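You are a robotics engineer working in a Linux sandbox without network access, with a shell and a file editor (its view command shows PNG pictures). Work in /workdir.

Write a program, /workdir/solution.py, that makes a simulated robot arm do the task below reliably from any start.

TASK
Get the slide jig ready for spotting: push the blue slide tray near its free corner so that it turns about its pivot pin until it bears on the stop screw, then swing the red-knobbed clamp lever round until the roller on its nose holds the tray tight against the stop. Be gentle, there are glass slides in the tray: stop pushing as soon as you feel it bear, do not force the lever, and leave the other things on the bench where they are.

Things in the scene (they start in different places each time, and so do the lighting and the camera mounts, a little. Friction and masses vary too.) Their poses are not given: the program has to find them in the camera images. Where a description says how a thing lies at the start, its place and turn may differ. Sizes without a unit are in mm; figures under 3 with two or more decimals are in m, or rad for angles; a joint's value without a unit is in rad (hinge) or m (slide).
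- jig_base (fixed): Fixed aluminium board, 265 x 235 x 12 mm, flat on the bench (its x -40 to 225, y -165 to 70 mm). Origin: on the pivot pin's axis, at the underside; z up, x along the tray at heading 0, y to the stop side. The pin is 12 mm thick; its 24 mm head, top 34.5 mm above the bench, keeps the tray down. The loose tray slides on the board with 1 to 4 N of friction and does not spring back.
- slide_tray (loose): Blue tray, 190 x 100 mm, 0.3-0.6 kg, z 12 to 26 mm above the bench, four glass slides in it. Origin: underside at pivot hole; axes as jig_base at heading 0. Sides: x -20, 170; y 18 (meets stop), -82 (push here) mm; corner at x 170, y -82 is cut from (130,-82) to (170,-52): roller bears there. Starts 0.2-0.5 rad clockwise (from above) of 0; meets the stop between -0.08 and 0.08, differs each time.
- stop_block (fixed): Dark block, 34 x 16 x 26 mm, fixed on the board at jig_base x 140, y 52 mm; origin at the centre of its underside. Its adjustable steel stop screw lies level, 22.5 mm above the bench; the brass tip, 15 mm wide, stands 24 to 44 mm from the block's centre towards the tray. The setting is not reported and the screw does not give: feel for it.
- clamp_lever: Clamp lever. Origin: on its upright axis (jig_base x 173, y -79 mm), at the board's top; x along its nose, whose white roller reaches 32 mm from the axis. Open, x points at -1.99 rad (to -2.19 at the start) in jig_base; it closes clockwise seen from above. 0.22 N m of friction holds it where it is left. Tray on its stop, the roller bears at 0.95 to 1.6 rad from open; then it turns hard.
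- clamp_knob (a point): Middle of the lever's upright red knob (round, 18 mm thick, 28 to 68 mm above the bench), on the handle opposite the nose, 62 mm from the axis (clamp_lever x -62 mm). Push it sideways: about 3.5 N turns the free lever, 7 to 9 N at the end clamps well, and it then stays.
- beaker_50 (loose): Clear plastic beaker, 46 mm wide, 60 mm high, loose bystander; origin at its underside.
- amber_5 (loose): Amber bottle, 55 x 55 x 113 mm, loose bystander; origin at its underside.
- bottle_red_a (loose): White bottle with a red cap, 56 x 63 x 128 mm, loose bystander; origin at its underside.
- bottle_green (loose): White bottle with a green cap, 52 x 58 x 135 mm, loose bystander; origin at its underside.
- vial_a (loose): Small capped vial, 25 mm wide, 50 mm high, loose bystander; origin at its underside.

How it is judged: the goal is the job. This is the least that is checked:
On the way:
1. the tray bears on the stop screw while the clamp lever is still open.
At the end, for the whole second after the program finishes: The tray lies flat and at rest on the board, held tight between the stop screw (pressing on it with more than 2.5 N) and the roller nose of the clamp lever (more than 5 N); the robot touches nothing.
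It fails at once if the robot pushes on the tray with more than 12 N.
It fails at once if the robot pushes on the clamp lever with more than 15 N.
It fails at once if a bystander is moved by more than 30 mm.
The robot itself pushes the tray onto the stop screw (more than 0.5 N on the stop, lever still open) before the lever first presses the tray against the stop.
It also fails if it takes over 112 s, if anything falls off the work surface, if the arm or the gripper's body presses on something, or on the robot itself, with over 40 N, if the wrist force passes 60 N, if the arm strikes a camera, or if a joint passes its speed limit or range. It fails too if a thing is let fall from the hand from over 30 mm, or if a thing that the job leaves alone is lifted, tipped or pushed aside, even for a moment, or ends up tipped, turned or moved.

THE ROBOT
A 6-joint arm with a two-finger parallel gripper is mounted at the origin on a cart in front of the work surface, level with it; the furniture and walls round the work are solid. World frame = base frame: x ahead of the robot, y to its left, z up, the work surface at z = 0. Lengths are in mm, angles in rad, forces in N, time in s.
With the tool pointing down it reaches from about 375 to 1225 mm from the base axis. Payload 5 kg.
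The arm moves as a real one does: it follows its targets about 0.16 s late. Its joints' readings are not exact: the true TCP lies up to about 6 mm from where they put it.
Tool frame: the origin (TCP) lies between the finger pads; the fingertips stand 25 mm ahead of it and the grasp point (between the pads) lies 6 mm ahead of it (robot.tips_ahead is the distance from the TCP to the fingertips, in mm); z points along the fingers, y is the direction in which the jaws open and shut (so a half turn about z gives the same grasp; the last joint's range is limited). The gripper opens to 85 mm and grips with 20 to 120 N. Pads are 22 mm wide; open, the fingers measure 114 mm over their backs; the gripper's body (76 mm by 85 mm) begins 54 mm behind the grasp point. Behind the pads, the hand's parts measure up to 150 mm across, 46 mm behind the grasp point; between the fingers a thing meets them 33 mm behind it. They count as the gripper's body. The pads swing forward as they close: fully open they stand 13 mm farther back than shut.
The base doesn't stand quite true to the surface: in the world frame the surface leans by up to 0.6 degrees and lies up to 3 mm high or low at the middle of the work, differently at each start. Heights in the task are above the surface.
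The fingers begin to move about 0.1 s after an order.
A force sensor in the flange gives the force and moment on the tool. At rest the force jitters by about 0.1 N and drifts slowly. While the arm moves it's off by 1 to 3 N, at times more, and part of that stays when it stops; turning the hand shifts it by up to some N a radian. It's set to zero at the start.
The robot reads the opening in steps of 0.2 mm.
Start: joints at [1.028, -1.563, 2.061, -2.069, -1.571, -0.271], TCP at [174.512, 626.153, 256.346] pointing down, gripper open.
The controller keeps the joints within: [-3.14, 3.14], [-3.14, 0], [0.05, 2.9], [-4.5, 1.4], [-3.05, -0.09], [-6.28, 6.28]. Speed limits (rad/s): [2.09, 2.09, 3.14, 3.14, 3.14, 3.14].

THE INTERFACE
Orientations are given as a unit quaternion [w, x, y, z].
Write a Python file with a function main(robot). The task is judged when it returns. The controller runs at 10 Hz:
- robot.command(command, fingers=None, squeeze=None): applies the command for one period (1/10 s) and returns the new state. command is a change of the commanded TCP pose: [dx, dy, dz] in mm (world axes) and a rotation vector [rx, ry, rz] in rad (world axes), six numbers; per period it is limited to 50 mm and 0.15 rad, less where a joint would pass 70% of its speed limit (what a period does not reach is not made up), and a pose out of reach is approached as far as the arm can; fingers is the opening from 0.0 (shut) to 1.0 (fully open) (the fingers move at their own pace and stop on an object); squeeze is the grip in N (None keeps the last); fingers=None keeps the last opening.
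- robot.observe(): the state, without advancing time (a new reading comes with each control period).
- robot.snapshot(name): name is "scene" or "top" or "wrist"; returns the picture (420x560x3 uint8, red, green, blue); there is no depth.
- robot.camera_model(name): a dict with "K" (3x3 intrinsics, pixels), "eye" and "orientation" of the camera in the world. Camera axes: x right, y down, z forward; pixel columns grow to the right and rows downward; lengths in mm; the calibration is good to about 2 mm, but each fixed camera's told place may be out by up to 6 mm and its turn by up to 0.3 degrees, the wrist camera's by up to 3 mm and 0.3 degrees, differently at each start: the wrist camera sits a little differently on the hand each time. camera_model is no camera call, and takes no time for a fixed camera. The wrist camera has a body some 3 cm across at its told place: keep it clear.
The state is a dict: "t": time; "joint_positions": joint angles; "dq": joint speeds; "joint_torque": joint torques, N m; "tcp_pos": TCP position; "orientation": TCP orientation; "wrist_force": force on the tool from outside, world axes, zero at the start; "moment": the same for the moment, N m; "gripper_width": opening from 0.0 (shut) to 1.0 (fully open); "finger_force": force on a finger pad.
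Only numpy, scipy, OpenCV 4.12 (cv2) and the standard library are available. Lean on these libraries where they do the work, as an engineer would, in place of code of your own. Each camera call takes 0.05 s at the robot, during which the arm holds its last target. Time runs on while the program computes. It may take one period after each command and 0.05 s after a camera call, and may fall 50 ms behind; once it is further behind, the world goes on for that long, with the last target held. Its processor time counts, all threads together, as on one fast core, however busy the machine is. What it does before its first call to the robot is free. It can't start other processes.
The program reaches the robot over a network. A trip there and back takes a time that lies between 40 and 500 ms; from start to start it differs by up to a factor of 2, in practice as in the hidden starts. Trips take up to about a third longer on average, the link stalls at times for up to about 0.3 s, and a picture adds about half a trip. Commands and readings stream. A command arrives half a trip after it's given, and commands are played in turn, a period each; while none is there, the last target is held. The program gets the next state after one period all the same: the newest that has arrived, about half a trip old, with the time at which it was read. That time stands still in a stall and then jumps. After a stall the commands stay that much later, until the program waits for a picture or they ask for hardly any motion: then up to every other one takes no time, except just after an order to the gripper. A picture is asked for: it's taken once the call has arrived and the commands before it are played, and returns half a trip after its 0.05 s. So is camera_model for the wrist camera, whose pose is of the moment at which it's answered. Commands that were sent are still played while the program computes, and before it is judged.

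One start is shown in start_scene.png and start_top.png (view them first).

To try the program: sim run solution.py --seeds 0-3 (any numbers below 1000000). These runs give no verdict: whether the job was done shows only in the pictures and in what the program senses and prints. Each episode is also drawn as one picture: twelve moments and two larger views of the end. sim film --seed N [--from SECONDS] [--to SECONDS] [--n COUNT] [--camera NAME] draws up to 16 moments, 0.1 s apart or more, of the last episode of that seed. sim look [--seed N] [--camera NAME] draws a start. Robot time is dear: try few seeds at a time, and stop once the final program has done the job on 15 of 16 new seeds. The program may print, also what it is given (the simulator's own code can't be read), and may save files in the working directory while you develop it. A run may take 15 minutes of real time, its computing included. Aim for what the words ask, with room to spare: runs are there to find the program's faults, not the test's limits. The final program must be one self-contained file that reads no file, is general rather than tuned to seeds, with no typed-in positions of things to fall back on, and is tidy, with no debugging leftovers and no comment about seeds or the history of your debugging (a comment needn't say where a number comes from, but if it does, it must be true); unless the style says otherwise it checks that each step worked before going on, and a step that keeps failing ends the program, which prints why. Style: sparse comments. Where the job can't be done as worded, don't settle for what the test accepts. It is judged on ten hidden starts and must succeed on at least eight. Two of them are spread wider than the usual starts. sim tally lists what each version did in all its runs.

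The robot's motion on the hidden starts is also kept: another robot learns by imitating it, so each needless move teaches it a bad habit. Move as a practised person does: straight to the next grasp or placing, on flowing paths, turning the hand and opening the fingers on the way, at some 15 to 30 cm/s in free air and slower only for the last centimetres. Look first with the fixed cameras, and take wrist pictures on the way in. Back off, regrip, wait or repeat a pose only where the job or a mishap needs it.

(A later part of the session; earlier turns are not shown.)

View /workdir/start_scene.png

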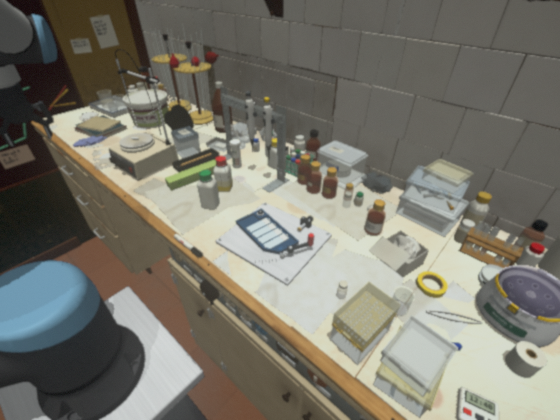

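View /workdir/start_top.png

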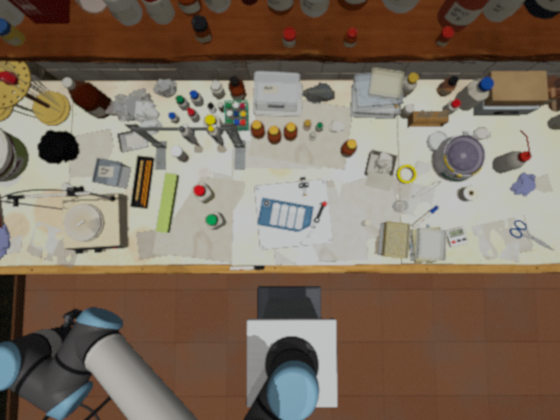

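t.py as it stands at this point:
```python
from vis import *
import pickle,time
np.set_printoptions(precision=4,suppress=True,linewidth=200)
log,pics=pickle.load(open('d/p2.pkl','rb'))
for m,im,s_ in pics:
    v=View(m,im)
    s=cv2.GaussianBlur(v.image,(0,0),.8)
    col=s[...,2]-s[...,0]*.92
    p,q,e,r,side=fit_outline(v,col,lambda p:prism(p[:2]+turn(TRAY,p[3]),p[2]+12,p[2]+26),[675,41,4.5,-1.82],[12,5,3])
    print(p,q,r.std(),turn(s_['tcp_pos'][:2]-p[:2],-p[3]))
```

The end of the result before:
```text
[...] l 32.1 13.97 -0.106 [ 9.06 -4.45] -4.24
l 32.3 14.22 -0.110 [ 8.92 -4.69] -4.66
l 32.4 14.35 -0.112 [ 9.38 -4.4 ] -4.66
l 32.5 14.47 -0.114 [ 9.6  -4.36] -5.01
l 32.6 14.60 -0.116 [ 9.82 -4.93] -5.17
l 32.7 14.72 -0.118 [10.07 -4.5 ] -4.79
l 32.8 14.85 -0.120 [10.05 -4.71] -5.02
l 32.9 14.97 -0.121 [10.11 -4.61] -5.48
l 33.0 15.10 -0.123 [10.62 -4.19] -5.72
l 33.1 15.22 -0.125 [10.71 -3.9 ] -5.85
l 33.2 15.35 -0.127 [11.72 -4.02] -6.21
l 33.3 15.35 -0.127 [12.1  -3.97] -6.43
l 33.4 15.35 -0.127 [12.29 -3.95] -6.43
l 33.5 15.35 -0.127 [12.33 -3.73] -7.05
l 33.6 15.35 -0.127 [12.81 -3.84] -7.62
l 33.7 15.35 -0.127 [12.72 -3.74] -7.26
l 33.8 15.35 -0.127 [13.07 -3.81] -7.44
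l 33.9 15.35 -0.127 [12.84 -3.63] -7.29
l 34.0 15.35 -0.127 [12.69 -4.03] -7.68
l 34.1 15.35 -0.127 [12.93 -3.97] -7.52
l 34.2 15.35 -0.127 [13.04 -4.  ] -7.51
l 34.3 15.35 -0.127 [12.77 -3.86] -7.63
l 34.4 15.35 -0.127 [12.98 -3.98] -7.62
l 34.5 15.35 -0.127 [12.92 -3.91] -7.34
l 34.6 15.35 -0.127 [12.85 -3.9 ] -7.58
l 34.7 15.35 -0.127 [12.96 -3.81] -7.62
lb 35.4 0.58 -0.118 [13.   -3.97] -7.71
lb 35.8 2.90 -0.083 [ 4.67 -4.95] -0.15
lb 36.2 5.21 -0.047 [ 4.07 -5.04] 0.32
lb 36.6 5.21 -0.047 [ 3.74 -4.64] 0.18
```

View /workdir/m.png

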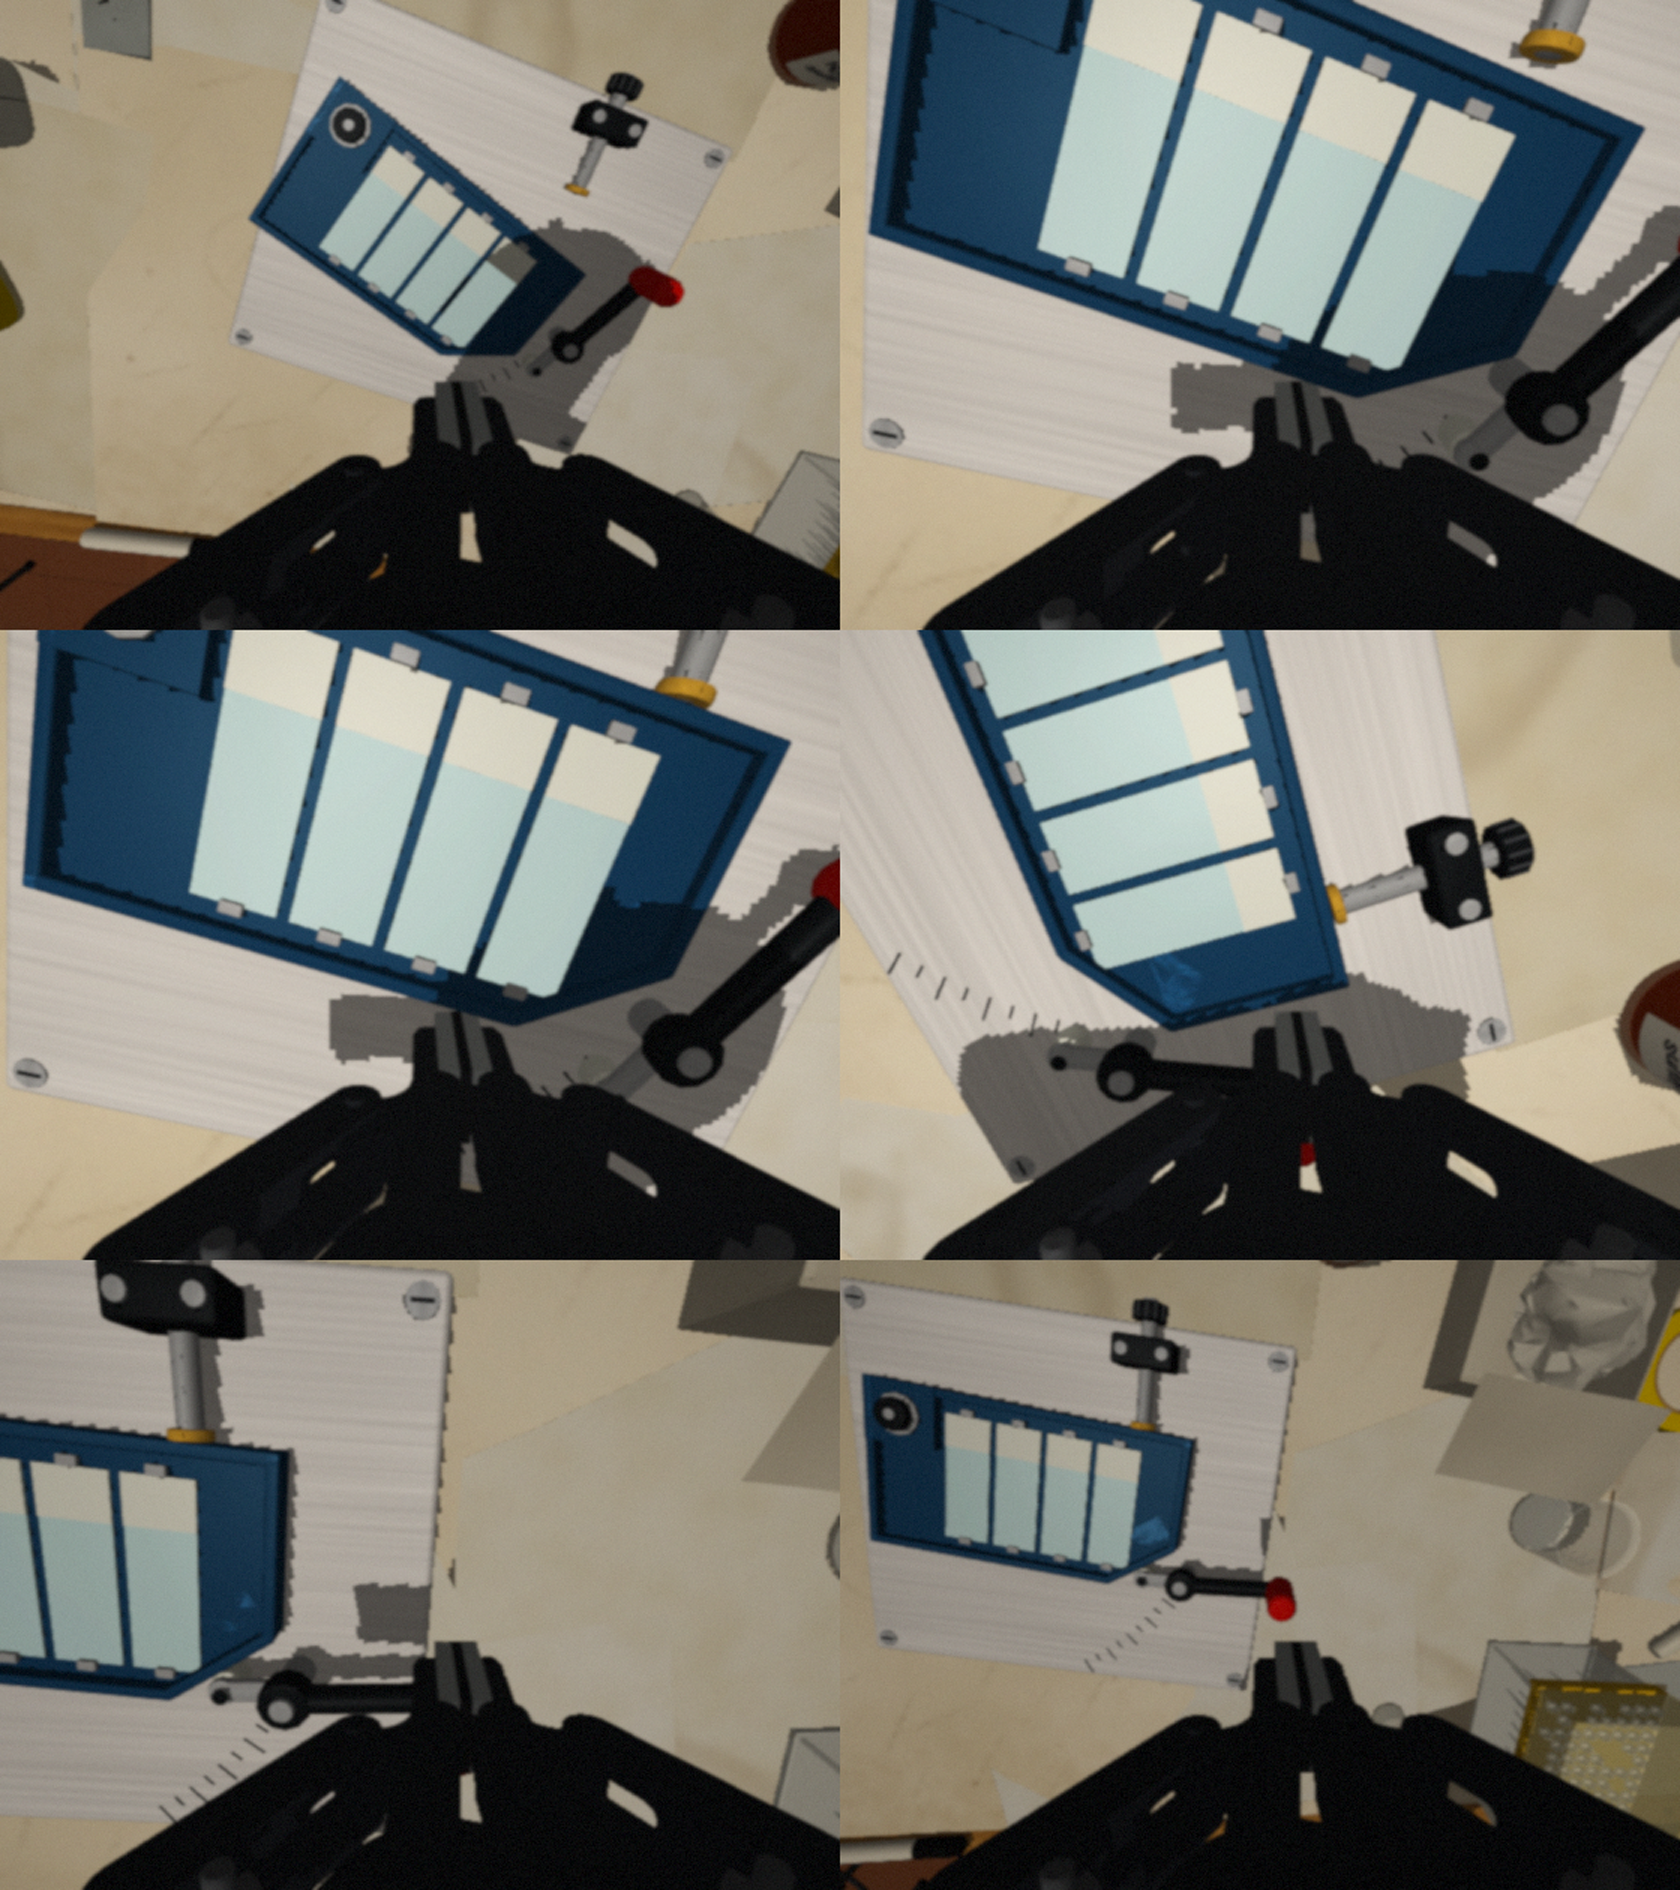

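```bash
cd /workdir; cat > solution.py <<'E'
"""Push the slide tray onto its stop screw and close the clamp lever. Units: mm, rad, N, s."""
from dataclasses import dataclass

import cv2
import numpy as np
from scipy.interpolate import BPoly
from scipy.ndimage import map_coordinates
from scipy.optimize import least_squares
from scipy.spatial.transform import Rotation

TRAY = np.array([[-20, -82], [130, -82], [170, -52], [170, 18], [-20, 18]], float)
SLIDES = np.array([[24, -71], [141, -71], [141, 5], [24, 5]], float)
TRAY_MIDDLE, TRAY_Z = np.array([75.0, -32.0]), np.array([12.0, 26.0])
STOP_SIDE, PUSH_POINT = 18.0, np.array([118.0, -82.0])
CHAMFER_NORMAL = np.array([0.6, -0.8])
TIP_X, TIP_TOP, TIP_RADIUS, TIP_LENGTH = 140.0, 30.0, 7.5, 4.0
LEVER_AXIS = np.array([173.0, -79.0])
HANDLE, NOSE, ROLLER_RADIUS = 62.0, 25.0, 7.0
KNOB_RADIUS, KNOB_Z = 9.0, np.array([28.0, 68.0])
PADS = np.array([11.0, 7.5])  # half size of the shut pads along tool x and y

PERIOD = 0.1
PUSH_ARM = np.linalg.norm(PUSH_POINT)
TRAY_PUSH_Z, KNOB_PUSH_Z = 19.5, 48.0
STOP_RISE, TRAY_LIMIT = 1.8, 7.5
LEVER_FREE, LEVER_TIGHT, LEVER_LIMIT = 3.55, 7.7, 11.0
ATTEMPTS = 3


class Failure(Exception):
    pass


def unit(angle):
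    return np.stack([np.cos(angle), np.sin(angle)], -1)


def bearing(vector):
    return np.arctan2(vector[1], vector[0])


def wrap(angle):
    return (angle + np.pi) % (2 * np.pi) - np.pi


def turn(points, angle):
    c, s = np.cos(angle), np.sin(angle)
    return np.asarray(points, float) @ np.array([[c, s], [-s, c]])


def at_height(xy, z):
    return np.insert(np.asarray(xy, float), 2, z, axis=-1)


def prism(outline, heights):
    return np.vstack([at_height(outline, z) for z in heights])


def rotation(quaternion):
    return Rotation.from_quat(quaternion, scalar_first=True).as_matrix()


def curve(*poses):
    return BPoly(np.array(poses)[:, None], [0, 1])(np.linspace(0, 1, 100))


def raised(pose, height):
    return pose + [0, 0, height, 0]


@dataclass
class Frame:
    origin: np.ndarray
    bench: float
    heading: float

    def point(self, xy):
        return self.origin + turn(xy, self.heading)


class View:
    def __init__(self, image, intrinsics, eye, axes):
        self.red, self.green, self.blue = cv2.split(cv2.GaussianBlur(image.astype(np.float32), (0, 0), 0.7))
        self.blueness = (self.blue - self.red) / (self.blue + self.red + 30)
        self.eye = np.asarray(eye, float)
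        self.matrix = np.asarray(intrinsics) @ axes.T

    def project(self, points):
        p = (points - self.eye) @ self.matrix.T
        return p[..., :2] / p[..., 2:]

    def on_plane(self, pixels, z):
        rays = at_height(pixels, 1.0) @ np.linalg.inv(self.matrix).T
        return self.eye[:2] + rays[..., :2] * (z - self.eye[2]) / rays[..., 2:]


def sample(plane, pixels, outside=0.0):
    return map_coordinates(plane, [pixels[..., 1], pixels[..., 0]], order=1, cval=outside)


def match_tray(view, centre, reach, cell, headings):
    """Rough tray pose, by template matching in the plane of its rim."""
    ticks = np.arange(-reach, reach, cell)
    grid = centre + np.stack(np.meshgrid(ticks, ticks), -1)
    blue = np.clip((view.blueness - 0.05) / 0.12, 0, 1) * (view.green > view.red)
    flat = sample(blue, view.project(at_height(grid, TRAY_Z[1])))
    half = int(120 / cell)
    best, pose = 0.3, None
    for heading in headings:
        template = np.zeros((2 * half + 1,) * 2, np.float32)
        for shape, value in ((TRAY, 1.0), (SLIDES, 0.1)):
            corners = (turn(shape - TRAY_MIDDLE, heading) / cell + half) * 16
            cv2.fillPoly(template, [corners.round().astype(np.int32)], value, shift=4)
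        scores = cv2.matchTemplate(flat, template, cv2.TM_CCOEFF) / (template.var() * template.size)
        _, score, _, (col, row) = cv2.minMaxLoc(scores)
        if score > best:
            best, pose = score, Frame(grid[row + half, col + half] - turn(TRAY_MIDDLE, heading), 0.0, heading)
    if pose is None:
        raise Failure("the tray is not in view")
    return pose


def fit_outline(view, colour, solid, guess, window):
    """Fit the silhouette of the convex solid(params) to colour edges; also returns the share of it that fits."""
    ring = cv2.convexHull(view.project(solid(guess)).astype(np.float32), returnPoints=False)[:, 0]

    def sides(params):
        start = view.project(solid(params)[ring])
        along = np.roll(start, -1, 0) - start
        return start, along, turn(along, -np.pi / 2) / np.linalg.norm(along, axis=1)[:, None]

    start, along, normal = sides(guess)
    counts = np.ceil(np.linalg.norm(along, axis=1) / 2).astype(int)
    side = np.repeat(np.arange(len(ring)), counts)
    share = np.concatenate([(np.arange(n) + 0.5) / n for n in counts])
    base = start[side] + share[:, None] * along[side]
    offsets = np.arange(-window - 1.5, window + 1.6, 0.25)
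    profile = sample(colour, base[:, None] + offsets[:, None] * normal[side][:, None], np.nan)
    inside = np.isfinite(profile).all(1)
    if inside.sum() < 10:
        return guess, 0.0
    drop = profile[inside, :-12] - profile[inside, 12:]
    side = side[inside]
    edge = base[inside] + offsets[6:-6][drop.argmax(1), None] * normal[side]

    def misfit(params):
        start, _, normal = sides(params)
        return ((edge - start[side]) * normal[side]).sum(1)

    result = least_squares(misfit, guess, loss="cauchy", f_scale=window / 5, x_scale="jac", max_nfev=30)
    return result.x, np.sum(np.abs(result.fun) < 1.0) / len(inside)


def find_tray(view, guess, spread):
    rough = match_tray(view, guess.point(TRAY_MIDDLE), 170, 2, guess.heading + np.arange(-spread, spread, 0.025))

    def solid(p):
        return prism(p[:2] + turn(TRAY, p[3]), p[2] + TRAY_Z)

    params = np.r_[rough.origin, guess.bench, rough.heading]
    for colour, window in ((view.blueness, 12), (view.blueness, 5), (view.blue - view.red, 2.5)):
        params, quality = fit_outline(view, colour, solid, params, window)
    if quality < 0.5 or abs(params[2]) > 16:
        raise Failure("the tray's outline does not fit the wrist picture")
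    return Frame(params[:2], params[2], params[3])


def find_knob(view, tray):
    excess = view.red - np.maximum(view.green, view.blue)
    redness = excess / (view.red + 20)
    _, _, stats, centres = cv2.connectedComponentsWithStats((redness > 0.35).astype(np.uint8))
    spots = view.on_plane(centres[1:], tray.bench + KNOB_Z.mean())
    local = turn(spots - tray.origin, -tray.heading).T
    possible = (np.abs(np.hypot(*local) - 220) < 40) & (np.abs(bearing(local) + 0.05) < 0.6)
    area = stats[1:, cv2.CC_STAT_AREA] * possible
    if area.max(initial=0) < 100:
        raise Failure("the red knob is not in view")

    def solid(p):
        return prism(p + KNOB_RADIUS * unit(np.arange(24) * np.pi / 12), tray.bench + KNOB_Z)

    knob = spots[area.argmax()]
    for colour, window in ((redness, 6), (excess, 3)):
        knob, _ = fit_outline(view, colour, solid, knob, window)
    return knob


def jig_frame(tray, knob):
    """The board's heading follows from the triangle of pivot, lever axis and open knob."""
    to_knob, to_axis = np.linalg.norm(knob - tray.origin), np.linalg.norm(LEVER_AXIS)
    corner = np.arccos(min(1.0, (to_knob**2 + to_axis**2 - HANDLE**2) / (2 * to_knob * to_axis)))
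    ahead = wrap(bearing(knob - tray.origin) - corner - bearing(LEVER_AXIS) - tray.heading)
    if to_knob > 230 or not -0.15 < ahead < 0.75:
        raise Failure("the clamp lever is not open")
    return Frame(tray.origin, tray.bench, tray.heading + ahead)


def find_stop(view, jig):
    """Heading at which the tray should meet the brass tip, from the tip's back edge, which the tray never hides."""
    ys = np.arange(0, 42, 0.1)
    grid = np.stack(np.meshgrid(TIP_X + np.arange(-3.0, 3.1), ys), -1)
    pixels = view.project(at_height(jig.point(grid), jig.bench + TIP_TOP))
    brass = sample(view.red - view.blue, pixels).mean(1)
    saturation = brass / (sample(view.red, pixels).mean(1) + 20)
    peak = saturation.argmax()
    if saturation[peak] < 0.2 or not 5 < ys[peak] < 36:
        raise Failure("the stop screw's tip is not in view")
    behind = brass[peak:peak + 90]
    top = behind.argmax()
    face = ys[peak + top + np.argmax(behind[top:] < (behind[top] + behind[top:].min()) / 2)] - TIP_LENGTH
    xs = TIP_X + np.array([-TIP_RADIUS, TIP_RADIUS])
    return jig.heading + np.min(np.arctan2(face, xs) - np.arcsin(STOP_SIDE / np.hypot(xs, face)))


def roller_contact(jig, stop):
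    """Bearing of the handle at which the roller should reach the tray on its stop, and how far off that may be."""
    gap = (turn(LEVER_AXIS, jig.heading - stop) - TRAY[1]) @ CHAMFER_NORMAL
    slant = np.arccos(np.clip((gap - ROLLER_RADIUS) / NOSE, 0, 0.96))
    return stop + bearing(CHAMFER_NORMAL) + slant, 0.04 + 0.6 / (NOSE * np.sin(slant))


class Arm:
    """The hand, shut and pointing down; a pose is [x, y, z of the fingertips, yaw]."""

    def __init__(self, robot):
        self.robot = robot
        asked = robot.observe()["t"]
        camera = robot.camera_model("wrist")
        self.state = robot.observe()
        self.delay = 0.3 + np.clip(self.state["t"] - asked, 0.1, 0.6)
        axes = rotation(self.state["orientation"])
        self.intrinsics = camera["K"]
        self.camera_eye = axes.T @ (np.asarray(camera["eye"]) - self.state["tcp_pos"])
        self.camera_axes = axes.T @ rotation(camera["orientation"])
        self.pose = raised(np.r_[self.state["tcp_pos"], bearing(axes[:, 0])], -robot.tips_ahead)
        self.fresh = True
        self.readings = [np.asarray(self.state["wrist_force"])]
        self.zeros = []
        self.tare()

    def step(self, pose):
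        change = pose - self.pose
        state = self.robot.command([*change[:3], 0.0, 0.0, wrap(change[3])], fingers=0.0, squeeze=20)
        self.fresh = state["t"] > self.state["t"]
        self.state, self.pose = state, np.array(pose)
        if self.fresh:
            self.readings.append(np.asarray(state["wrist_force"]))

    def tare(self):
        """Zero the force in free air. Part of the sensor's bias turns with the hand, and is fitted to all zeros."""
        self.zero, self.zero_yaw = np.mean(self.readings[-2:], 0), self.pose[3]
        self.zeros.append((np.exp(1j * self.zero_yaw), complex(*self.zero[:2])))
        phase, force = (self.zeros - np.mean(self.zeros, 0)).T
        bias = np.vdot(phase, force) / (np.vdot(phase, phase) + 0.01)
        self.bias = np.array([bias.real, bias.imag])

    def force(self):
        """Force that the fingers exert."""
        shift = turn(self.bias, bearing(rotation(self.state["orientation"])[:, 0])) - turn(self.bias, self.zero_yaw)
        return self.zero + at_height(shift, 0) - np.mean(self.readings[-2:], 0)

    def glide(self, path, speed, ramp=0.5, limit=np.inf):
        """Follow the poses with a soft start and stop; returns the share of the path done within the force limit."""
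        distance = np.r_[0, np.cumsum(np.linalg.norm(np.diff(path, axis=0) * [1, 1, 1, 50], axis=1))]
        count = int(np.ceil((distance[-1] / speed + ramp) / PERIOD))
        times = (np.arange(count) + 0.5) * PERIOD
        pace = np.sin(np.clip(np.minimum(times, times[::-1]) / ramp, 0, 1) * np.pi / 2) ** 2
        for share in np.cumsum(pace) / pace.sum():
            self.step(np.array([np.interp(share * distance[-1], distance, axis) for axis in np.transpose(path)]))
            if np.linalg.norm(self.force()) > limit:
                return min(share, 0.999)
        return 1.0

    def fly(self, *poses, speed):
        """Curve to the last pose, drawn towards the others."""
        poses = np.array([self.pose, *poses])
        poses[:, 3] = np.unwrap(poses[:, 3])
        self.glide(curve(*poses), speed, ramp=0.7)

    def sweep(self, pose_at, start, end, speed, limit, thing):
        """Push along an arc that ought to be free."""
        share = self.glide([pose_at(a) for a in np.linspace(start, end, 60)], speed, limit=limit)
        if share < 1:
            self.let_go(pose_at(start + share * (end - start) - 0.15 * np.sign(end - start)))
            raise Failure(f"the {thing} is blocked on its way")

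    def let_go(self, clear):
        self.glide(curve(self.pose, clear, clear, raised(clear, 70)), 120, ramp=0.3)

    def look(self):
        for _ in range(2):
            self.step(self.pose)
        image = self.robot.snapshot("wrist")
        self.state = self.robot.observe()
        axes = rotation(self.state["orientation"])
        return View(image, self.intrinsics, self.state["tcp_pos"] + axes @ self.camera_eye, axes @ self.camera_axes)


class Job:
    def __init__(self, robot):
        self.robot = robot
        self.arm = Arm(robot)
        self.tray = self.jig = self.stop = self.handle = self.way_out = None
        self.sight_error = np.zeros(2)

    def locate(self):
        camera = self.robot.camera_model("top")
        view = View(self.robot.snapshot("top"), camera["K"], camera["eye"], rotation(camera["orientation"]))
        reach = 560
        self.tray = match_tray(view, np.array([reach, 0]), reach, 5, np.arange(-np.pi, np.pi, 0.07))

    def survey(self):
        above = np.r_[self.tray.point([105, -50]), 175, self.tray.heading + np.pi / 2 + 0.6]
        self.arm.fly(above, speed=280)
        view = self.arm.look()
        self.arm.tare()
        self.tray = find_tray(view, self.tray, 0.2)
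        knob = find_knob(view, self.tray)
        self.jig = jig_frame(self.tray, knob)
        self.stop = find_stop(view, self.jig)
        self.handle = self.handle_bearing(knob)

    def handle_bearing(self, knob):
        return self.jig.heading + bearing(turn(knob - self.tray.origin, -self.jig.heading) - LEVER_AXIS)

    def seat_tray(self):
        self.survey()
        arm, tray, aim = self.arm, self.tray, self.stop
        yaw = aim + np.pi / 2 + 0.35  # one corner of the pads leads, and the camera sees the screw
        corner = turn(PADS * [1, -1], yaw)

        def pose_at(angle):
            # The contact drifts outwards along the side: dragged the other way, the grippy pad jams the tray.
            contact = tray.origin + turn(PUSH_POINT + [20 * (angle - aim), 0], angle)
            return np.r_[contact - corner, tray.bench + TRAY_PUSH_Z, yaw]

        start = tray.heading - 0.11
        angle = max(aim - 0.06, start + 0.01)
        arm.fly(raised(pose_at(start), 70), pose_at(start), speed=200)
        arm.tare()
        arm.sweep(pose_at, start, angle, 40, TRAY_LIMIT + 1, "tray")

        view = arm.look()
        self.tray = find_tray(view, Frame(tray.origin, tray.bench, max(angle, tray.heading)), 0.1)
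        self.jig = Frame(self.tray.origin, self.tray.bench, self.jig.heading)
        self.stop = find_stop(view, self.jig)
        expected, doubt = aim, 0.06
        if self.tray.heading > tray.heading + 0.02:
            expected, doubt = angle + self.stop - self.tray.heading, 0.013
            across = unit(self.tray.heading + np.pi / 2)
            self.sight_error = across * (across @ (arm.pose[:2] + corner - self.tray.point(PUSH_POINT)))
        if expected - doubt > angle:
            arm.sweep(pose_at, angle, expected - doubt, 15, TRAY_LIMIT, "tray")
            angle = expected - doubt

        pushes, bears = [], False
        while not bears and angle < expected + doubt + 0.02:
            angle += arm.fresh * 0.45 / arm.delay * PERIOD / PUSH_ARM
            arm.step(pose_at(angle))
            force = arm.force()
            pushes.append(force[:2] @ unit(angle + bearing(PUSH_POINT) + np.pi / 2))
            rise = pushes[-1] - np.median(pushes[:-3]) if len(pushes) > 5 else 0
            bears = rise > STOP_RISE or np.linalg.norm(force) > TRAY_LIMIT
        clear = pose_at(angle - 0.09)
        if not bears or angle < expected - 0.6 * doubt:
            arm.let_go(clear)
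            raise Failure("the tray did not come to bear on the stop screw")
        self.tray.heading = self.stop
        self.way_out = [clear, raised(clear, 42), raised(clear, 34)]

    def clamp(self):
        arm = self.arm
        axis = self.jig.point(LEVER_AXIS) + self.sight_error
        give = np.zeros(2)

        def pose_at(angle):
            # The hand turns with the lever, so that the pads' flat edge stays square on the knob.
            place = axis + turn([HANDLE + give[0], KNOB_RADIUS + PADS[0]], angle)
            return np.r_[place, self.jig.bench + KNOB_PUSH_Z + give[1], angle + np.pi / 2]

        expected, doubt = roller_contact(self.jig, self.stop)
        start = self.handle + 0.14
        angle = min(expected + doubt, self.handle + 0.08)
        arm.fly(*(self.way_out or [raised(pose_at(start), 70)] * 2), pose_at(start), speed=170)
        self.way_out = None
        arm.tare()
        arm.sweep(pose_at, start, angle, 60, LEVER_LIMIT, "clamp lever")

        pushes, offset, push, strained = [], 0.0, 0.0, False
        while push < LEVER_TIGHT and not strained and angle > expected - 0.5:
            ease = np.clip((LEVER_TIGHT - push) / (LEVER_TIGHT - LEVER_FREE), 0.3, 1)
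            angle -= arm.fresh * ease * 0.9 / arm.delay * PERIOD / HANDLE
            arm.step(pose_at(angle))
            force = arm.force()
            outward, backward = turn(force[:2], -angle)
            give[:] = np.clip(give - arm.fresh * np.array([0.015 * outward, 0.006 * force[2]]), -2, 2)
            pushes.append(-backward)
            if len(pushes) == 9 and abs(np.median(pushes[2:]) - LEVER_FREE) < 2.5:
                offset = np.median(pushes[2:]) - LEVER_FREE  # the free lever's known drag zeroes the sensor
            push, strained = pushes[-1] - offset, np.linalg.norm(force) > LEVER_LIMIT
        for _ in range(2):
            arm.step(arm.pose)

        clear = pose_at(angle + 0.2)
        clear[3] = arm.pose[3]
        arm.fly(clear, raised(clear, 50), raised(clear, 115) - np.r_[45 * unit(clear[3]), 0, 0], speed=200)
        view = arm.look()
        self.tray = find_tray(view, self.tray, 0.1)
        self.handle = self.handle_bearing(find_knob(view, self.tray))
        if push < LEVER_TIGHT - 1:
            raise Failure("the clamp lever did not turn hard")
        if self.handle > expected + doubt or abs(self.tray.heading - self.stop) > 0.025:
            raise Failure("the roller does not hold the tray on the stop screw")


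def main(robot):
    job = Job(robot)
    for step in (job.locate, job.seat_tray, job.clamp):
        for attempt in range(1, ATTEMPTS + 1):
            try:
                step()
                break
            except Failure as failure:
                print(f"{step.__name__}, attempt {attempt}: {failure}")
        else:
            print("Giving up.")
            return
    print("The tray is clamped against the stop screw.")
E
cat > wrap.py <<'E'


# ---- dev harness
import pickle, sys, time as _time, os
_main = main
class _Spy:
    def __init__(s, r): s.r=r; s.log=[]; s.pics=[]; s.tips_ahead=r.tips_ahead; s.cams={}; s.loc={}
    def observe(s): return s.r.observe()
    def camera_model(s,n): s.cams[n]=s.r.camera_model(n); return s.cams[n]
    def snapshot(s,n):
        im=s.r.snapshot(n); s.pics.append((n,im,s.r.observe())); return im
    def command(s,c,**k):
        st=s.r.command(c,**k); f=sys._getframe(1); arm=f.f_locals['self']; names=[]; loc={}
        while f and f.f_code.co_name!='main':
            names.append(f.f_code.co_name)
            if names[-1] in('seat_tray','clamp'):
                loc={k:(v.copy() if isinstance(v,np.ndarray) else v) for k,v in f.f_locals.items() if isinstance(v,(float,np.ndarray))}
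                s.job=j=f.f_locals['self']; loc.update(stop=j.stop,handle=j.handle,sight=j.sight_error,tray=dict(vars(j.tray)),jig=j.jig and j.jig.heading,delay=arm.delay,bias=arm.bias)
            f=f.f_back
        s.log.append(('.'.join(names[:0:-1]),np.array(c),st,arm.force(),loc)); return st
def main(robot):
    s=_Spy(robot); s0=robot.observe()
    try: _main(s)
    finally:
        key='%d'%abs(s.cams['top']['eye'].sum()*1000); print('key',key)
        j=getattr(s,'job',None)
        pickle.dump(dict(log=s.log,pics=s.pics,cams=s.cams,s0=s0,end=j and dict(handle=j.handle,tray=vars(j.tray))),open(f'/workdir/d/r_{key}.pkl','wb'))
E
cat > an.py <<'E'
import pickle,sys,re,numpy as np,cv2
from solution import turn,unit
np.set_printoptions(precision=2,suppress=True,linewidth=220)
txt=open(sys.argv[1]).read(); V=len(sys.argv)>2; rows=[]
for seed,key in re.findall(r'seed (\d+): .*?key (\d+)',txt,re.S):
    d=pickle.load(open(f'd/r_{key}.pkl','rb')); L=d['log']
    ims=[p[1][...,::-1] for p in d['pics'] if p[0]=='wrist'][:3]; rows.append(np.hstack(ims+[ims[0]*0]*(3-len(ims))))
    T=[l for l in L if l[0]=='seat_tray']; C=[l for l in L if l[0]=='clamp']
    if not T: print(seed,'no tray'); continue
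    t=T[-1][4]; o=[l for l in L if l[0].startswith('seat_tray.sweep')]; o0=o[0][4]
    i=max(i for i,l in enumerate(L) if l[0]=='seat_tray')
    print(f"seed {seed}: delay {t['delay']:.2f} start {o0['tray']['heading']-t['jig']:.2f} stop {t['stop']-t['jig']:.3f} (far-near {(t['aim']-t['stop'])*140:.1f}mm) bench {o0['tray']['bench']:.1f}/{t['tray']['bench']:.1f} dorig {t['tray']['origin']-o0['tray']['origin']} sight {t['sight']} exp-aim {(t['expected']-t['aim'])*143:.1f} felt-exp {(t['angle']-t['expected'])*143:.2f} n {len(T)} sweepF {max(np.linalg.norm(l[3]) for l in o):.1f} plateau {np.median([np.linalg.norm(l[3]) for l in T]):.1f} peak {max(np.linalg.norm(l[3]) for l in L[i-3:i+6]):.1f}")
    if V: print(np.array([np.linalg.norm(l[3]) for l in L[i-len(T):i+8]]))
    if not C: continue
    c=C[-1][4]; i=max(i for i,l in enumerate(L) if l[0]=='clamp')
    base=np.mean([l[2]['wrist_force'] for l in L[i+7:]],0) if len(L)>i+8 else np.zeros(3)
    F=np.array([base-l[2]['wrist_force'] for l in L[i-len(C):i+6]]); F[:,:2]=turn(F[:,:2],-c['angle']); k=np.linalg.norm(F,axis=1).argmax()
    print(f"    open {c['handle']-c['jig']-np.pi:.2f} doubt {c['doubt']*62:.1f} past-exp {(c['expected']-c['angle'])*62:.1f} n {len(C)} offset {c['offset']:.2f} give {c['give']} sweepF {max(np.linalg.norm(l[3]) for l in L if l[0].startswith('clamp.sweep')):.1f} free {F[3:9].mean(0)} peak {F[k]} |{np.linalg.norm(F[k]):.1f}| seen-cmd {(d['end']['handle']-c['angle'])*62:.1f} tray-stop {d['end']['tray']['heading']-c['stop']:.4f} bias {c['bias']}")
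    if V: print(-F[:,1]);print(F[:,2])
cv2.imwrite('m.png',np.vstack(rows[:4]))
if len(rows)>4: cv2.imwrite('m2.png',np.vstack(rows[4:8]))
E
cat > t.py <<'E'
from solution import *
import solution,pickle,time
np.set_printoptions(precision=3,suppress=True,linewidth=200)
fo=solution.fit_outline
def f2(*a):
    r=fo(*a); print('   ',r); return r
solution.fit_outline=f2
V=lambda m,im:View(im,m['K'],m['eye'],rotation(m['orientation']))
d=pickle.load(open('d/p0.pkl','rb'))
for i in [1,2,3,4,5,6,9,10,11,12,13,14]:
    t=time.process_time();print(i,match_tray(V(d['top'][0],cv2.imread(f'pics/look_{i}.png')[...,::-1]),np.array([560,0.]),560,5,np.arange(-np.pi,np.pi,.07)),time.process_time()-t)
log,pics=pickle.load(open('d/p3.pkl','rb'))
t=time.process_time()
v=V(*pics[0][:2]); tr=find_tray(v,Frame(np.array([685,30.]),0,-2.0),.2); k=find_knob(v,tr); j=jig_frame(tr,k); print(tr,k,j,find_stop(v,j),time.process_time()-t)
for i in (1,2,5):
    v=V(*pics[i][:2]); tr=find_tray(v,Frame(j.origin,j.bench,-1.82),.1); print(tr,find_stop(v,Frame(tr.origin,tr.bench,j.heading)))
print(find_knob(v,tr))
E
python3 t.py
```

```text
1 Frame(origin=array([680.075,  39.134]), bench=0.0, heading=np.float64(-2.0915926535897955)) 0.060876076
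2 Frame(origin=array([653.962, 120.205]), bench=0.0, heading=np.float64(-1.8115926535897962)) 0.058770706000000006
3 Frame(origin=array([663.353, 139.463]), bench=0.0, heading=np.float64(-2.1615926535897954)) 0.057955533999999975
4 Frame(origin=array([562.582, 102.735]), bench=0.0, heading=np.float64(-1.9515926535897958)) 0.057889534000000076
5 Frame(origin=array([648.353,  29.463]), bench=0.0, heading=np.float64(-2.1615926535897954)) 0.057226564000000035
6 Frame(origin=array([635.075,  94.134]), bench=0.0, heading=np.float64(-2.0915926535897955)) 0.05611539300000001
9 Frame(origin=array([600.075,  44.134]), bench=0.0, heading=np.float64(-2.0915926535897955)) 0.0611925470000001
10 Frame(origin=array([692.582,  62.735]), bench=0.0, heading=np.float64(-1.9515926535897958)) 0.05875109599999995
11 Frame(origin=array([578.962, 120.205]), bench=0.0, heading=np.float64(-1.8115926535897962)) 0.05951302600000008
12 Frame(origin=array([554.294, 153.979]), bench=0.0, heading=np.float64(-1.6015926535897966)) 0.05869919499999998
13 Frame(origin=array([602.582, -17.265]), bench=0.0, heading=np.float64(-1.9515926535897958)) 0.059402435999999836
14 Frame(origin=array([683.353, 119.463]), bench=0.0, heading=np.float64(-2.1615926535897954)) 0.058570714000000024
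    (array([673.926,  39.452,   0.644,  -2.056]), np.float64(1.0))
    (array([673.923,  39.453,   0.667,  -2.056]), np.float64(1.0))
    (array([674.174,  39.391,   3.25 ,  -2.056]), np.float64(1.0))
    (array([ 613.71 , -155.177]), np.float64(0.5068493150684932))
    (array([ 613.76 , -155.242]), np.float64(0.4657534246575342))
Frame(origin=array([674.174,  39.391]), bench=np.float64(3.249908590877341), heading=np.float64(-2.055504685458326)) [ 613.76  -155.242] Frame(origin=array([674.174,  39.391]), bench=np.float64(3.249908590877341), heading=np.float64(-1.7518638844698073)) -1.810900207845176 0.055451833000000006
    (array([674.072,  39.607,   3.923,  -1.859]), np.float64(0.6699576868829337))
    (array([674.069,  39.61 ,   3.928,  -1.86 ]), np.float64(0.6624825662482566))
    (array([673.956,  39.661,   4.424,  -1.859]), np.float64(0.6875871687587168))
Frame(origin=array([673.956,  39.661]), bench=np.float64(4.424120058928424), heading=np.float64(-1.8585416504321608)) -1.8116583796333916
    (array([674.008,  39.558,   3.994,  -1.811]), np.float64(0.6605633802816901))
    (array([674.007,  39.542,   3.989,  -1.811]), np.float64(0.6620111731843575))
    (array([673.893,  39.558,   4.471,  -1.81 ]), np.float64(0.6871508379888268))
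Frame(origin=array([673.893,  39.558]), bench=np.float64(4.4706112147848645), heading=np.float64(-1.8102998666565948)) -1.8116583796333916
    (array([672.479,  42.447,   0.749,  -1.815]), np.float64(0.9745222929936306))
    (array([672.494,  42.399,   0.701,  -1.815]), np.float64(0.9615384615384616))
    (array([672.64 ,  41.966,   2.247,  -1.815]), np.float64(0.9903846153846154))
Frame(origin=array([672.64 ,  41.966]), bench=np.float64(2.247090869507299), heading=np.float64(-1.8152358413474012)) -1.8116583796333916
    (array([ 551.626, -176.987]), np.float64(0.515625))
    (array([ 551.576, -177.449]), np.float64(0.40625))
[ 551.576 -177.449]
```

```bash
cd /workdir; cat > t2.py <<'E'
from solution import *
import pickle
np.set_printoptions(precision=2,suppress=True,linewidth=200)
V=lambda m,im:View(im,m['K'],m['eye'],rotation(m['orientation']))
p3=pickle.load(open('d/p3.pkl','rb'))[1];p1=pickle.load(open('d/p1.pkl','rb'))[1]
out=[]
for pic,h in ((p3[0],-2.05),(p1[1],-2.05),(p3[5],-1.81)):
    v=V(*pic[:2]); tr=find_tray(v,Frame(np.array([675,40.]),3,h),.1); k=find_knob(v,tr)
    c=v.project(at_height(k,50)).astype(int)-35
    im=cv2.resize(pic[1][c[1]:c[1]+70,c[0]:c[0]+70,::-1],None,fx=9,fy=9,interpolation=cv2.INTER_CUBIC)
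    for p in v.project(prism(k+9*unit(np.arange(24)*np.pi/12),tr.bench+KNOB_Z)): cv2.circle(im,tuple(((p-c+.5)*9).astype(int).tolist()),2,(0,255,0),-1)
    out.append(im); print(k,tr)
cv2.imwrite('m.png',np.hstack(out))
E
python3 t2.py
```

View /workdir/m.png

```text
[ 613.76 -155.24] Frame(origin=array([674.18,  39.39]), bench=np.float64(3.249992825347638), heading=np.float64(-2.055482504688219))
[ 614.48 -154.  ] Frame(origin=array([674.31,  40.54]), bench=np.float64(3.620754517066138), heading=np.float64(-2.0544594220382026))
[ 551.57 -177.45] Frame(origin=array([672.64,  41.96]), bench=np.float64(2.2358383394624752), heading=np.float64(-1.8152854346708092))
```

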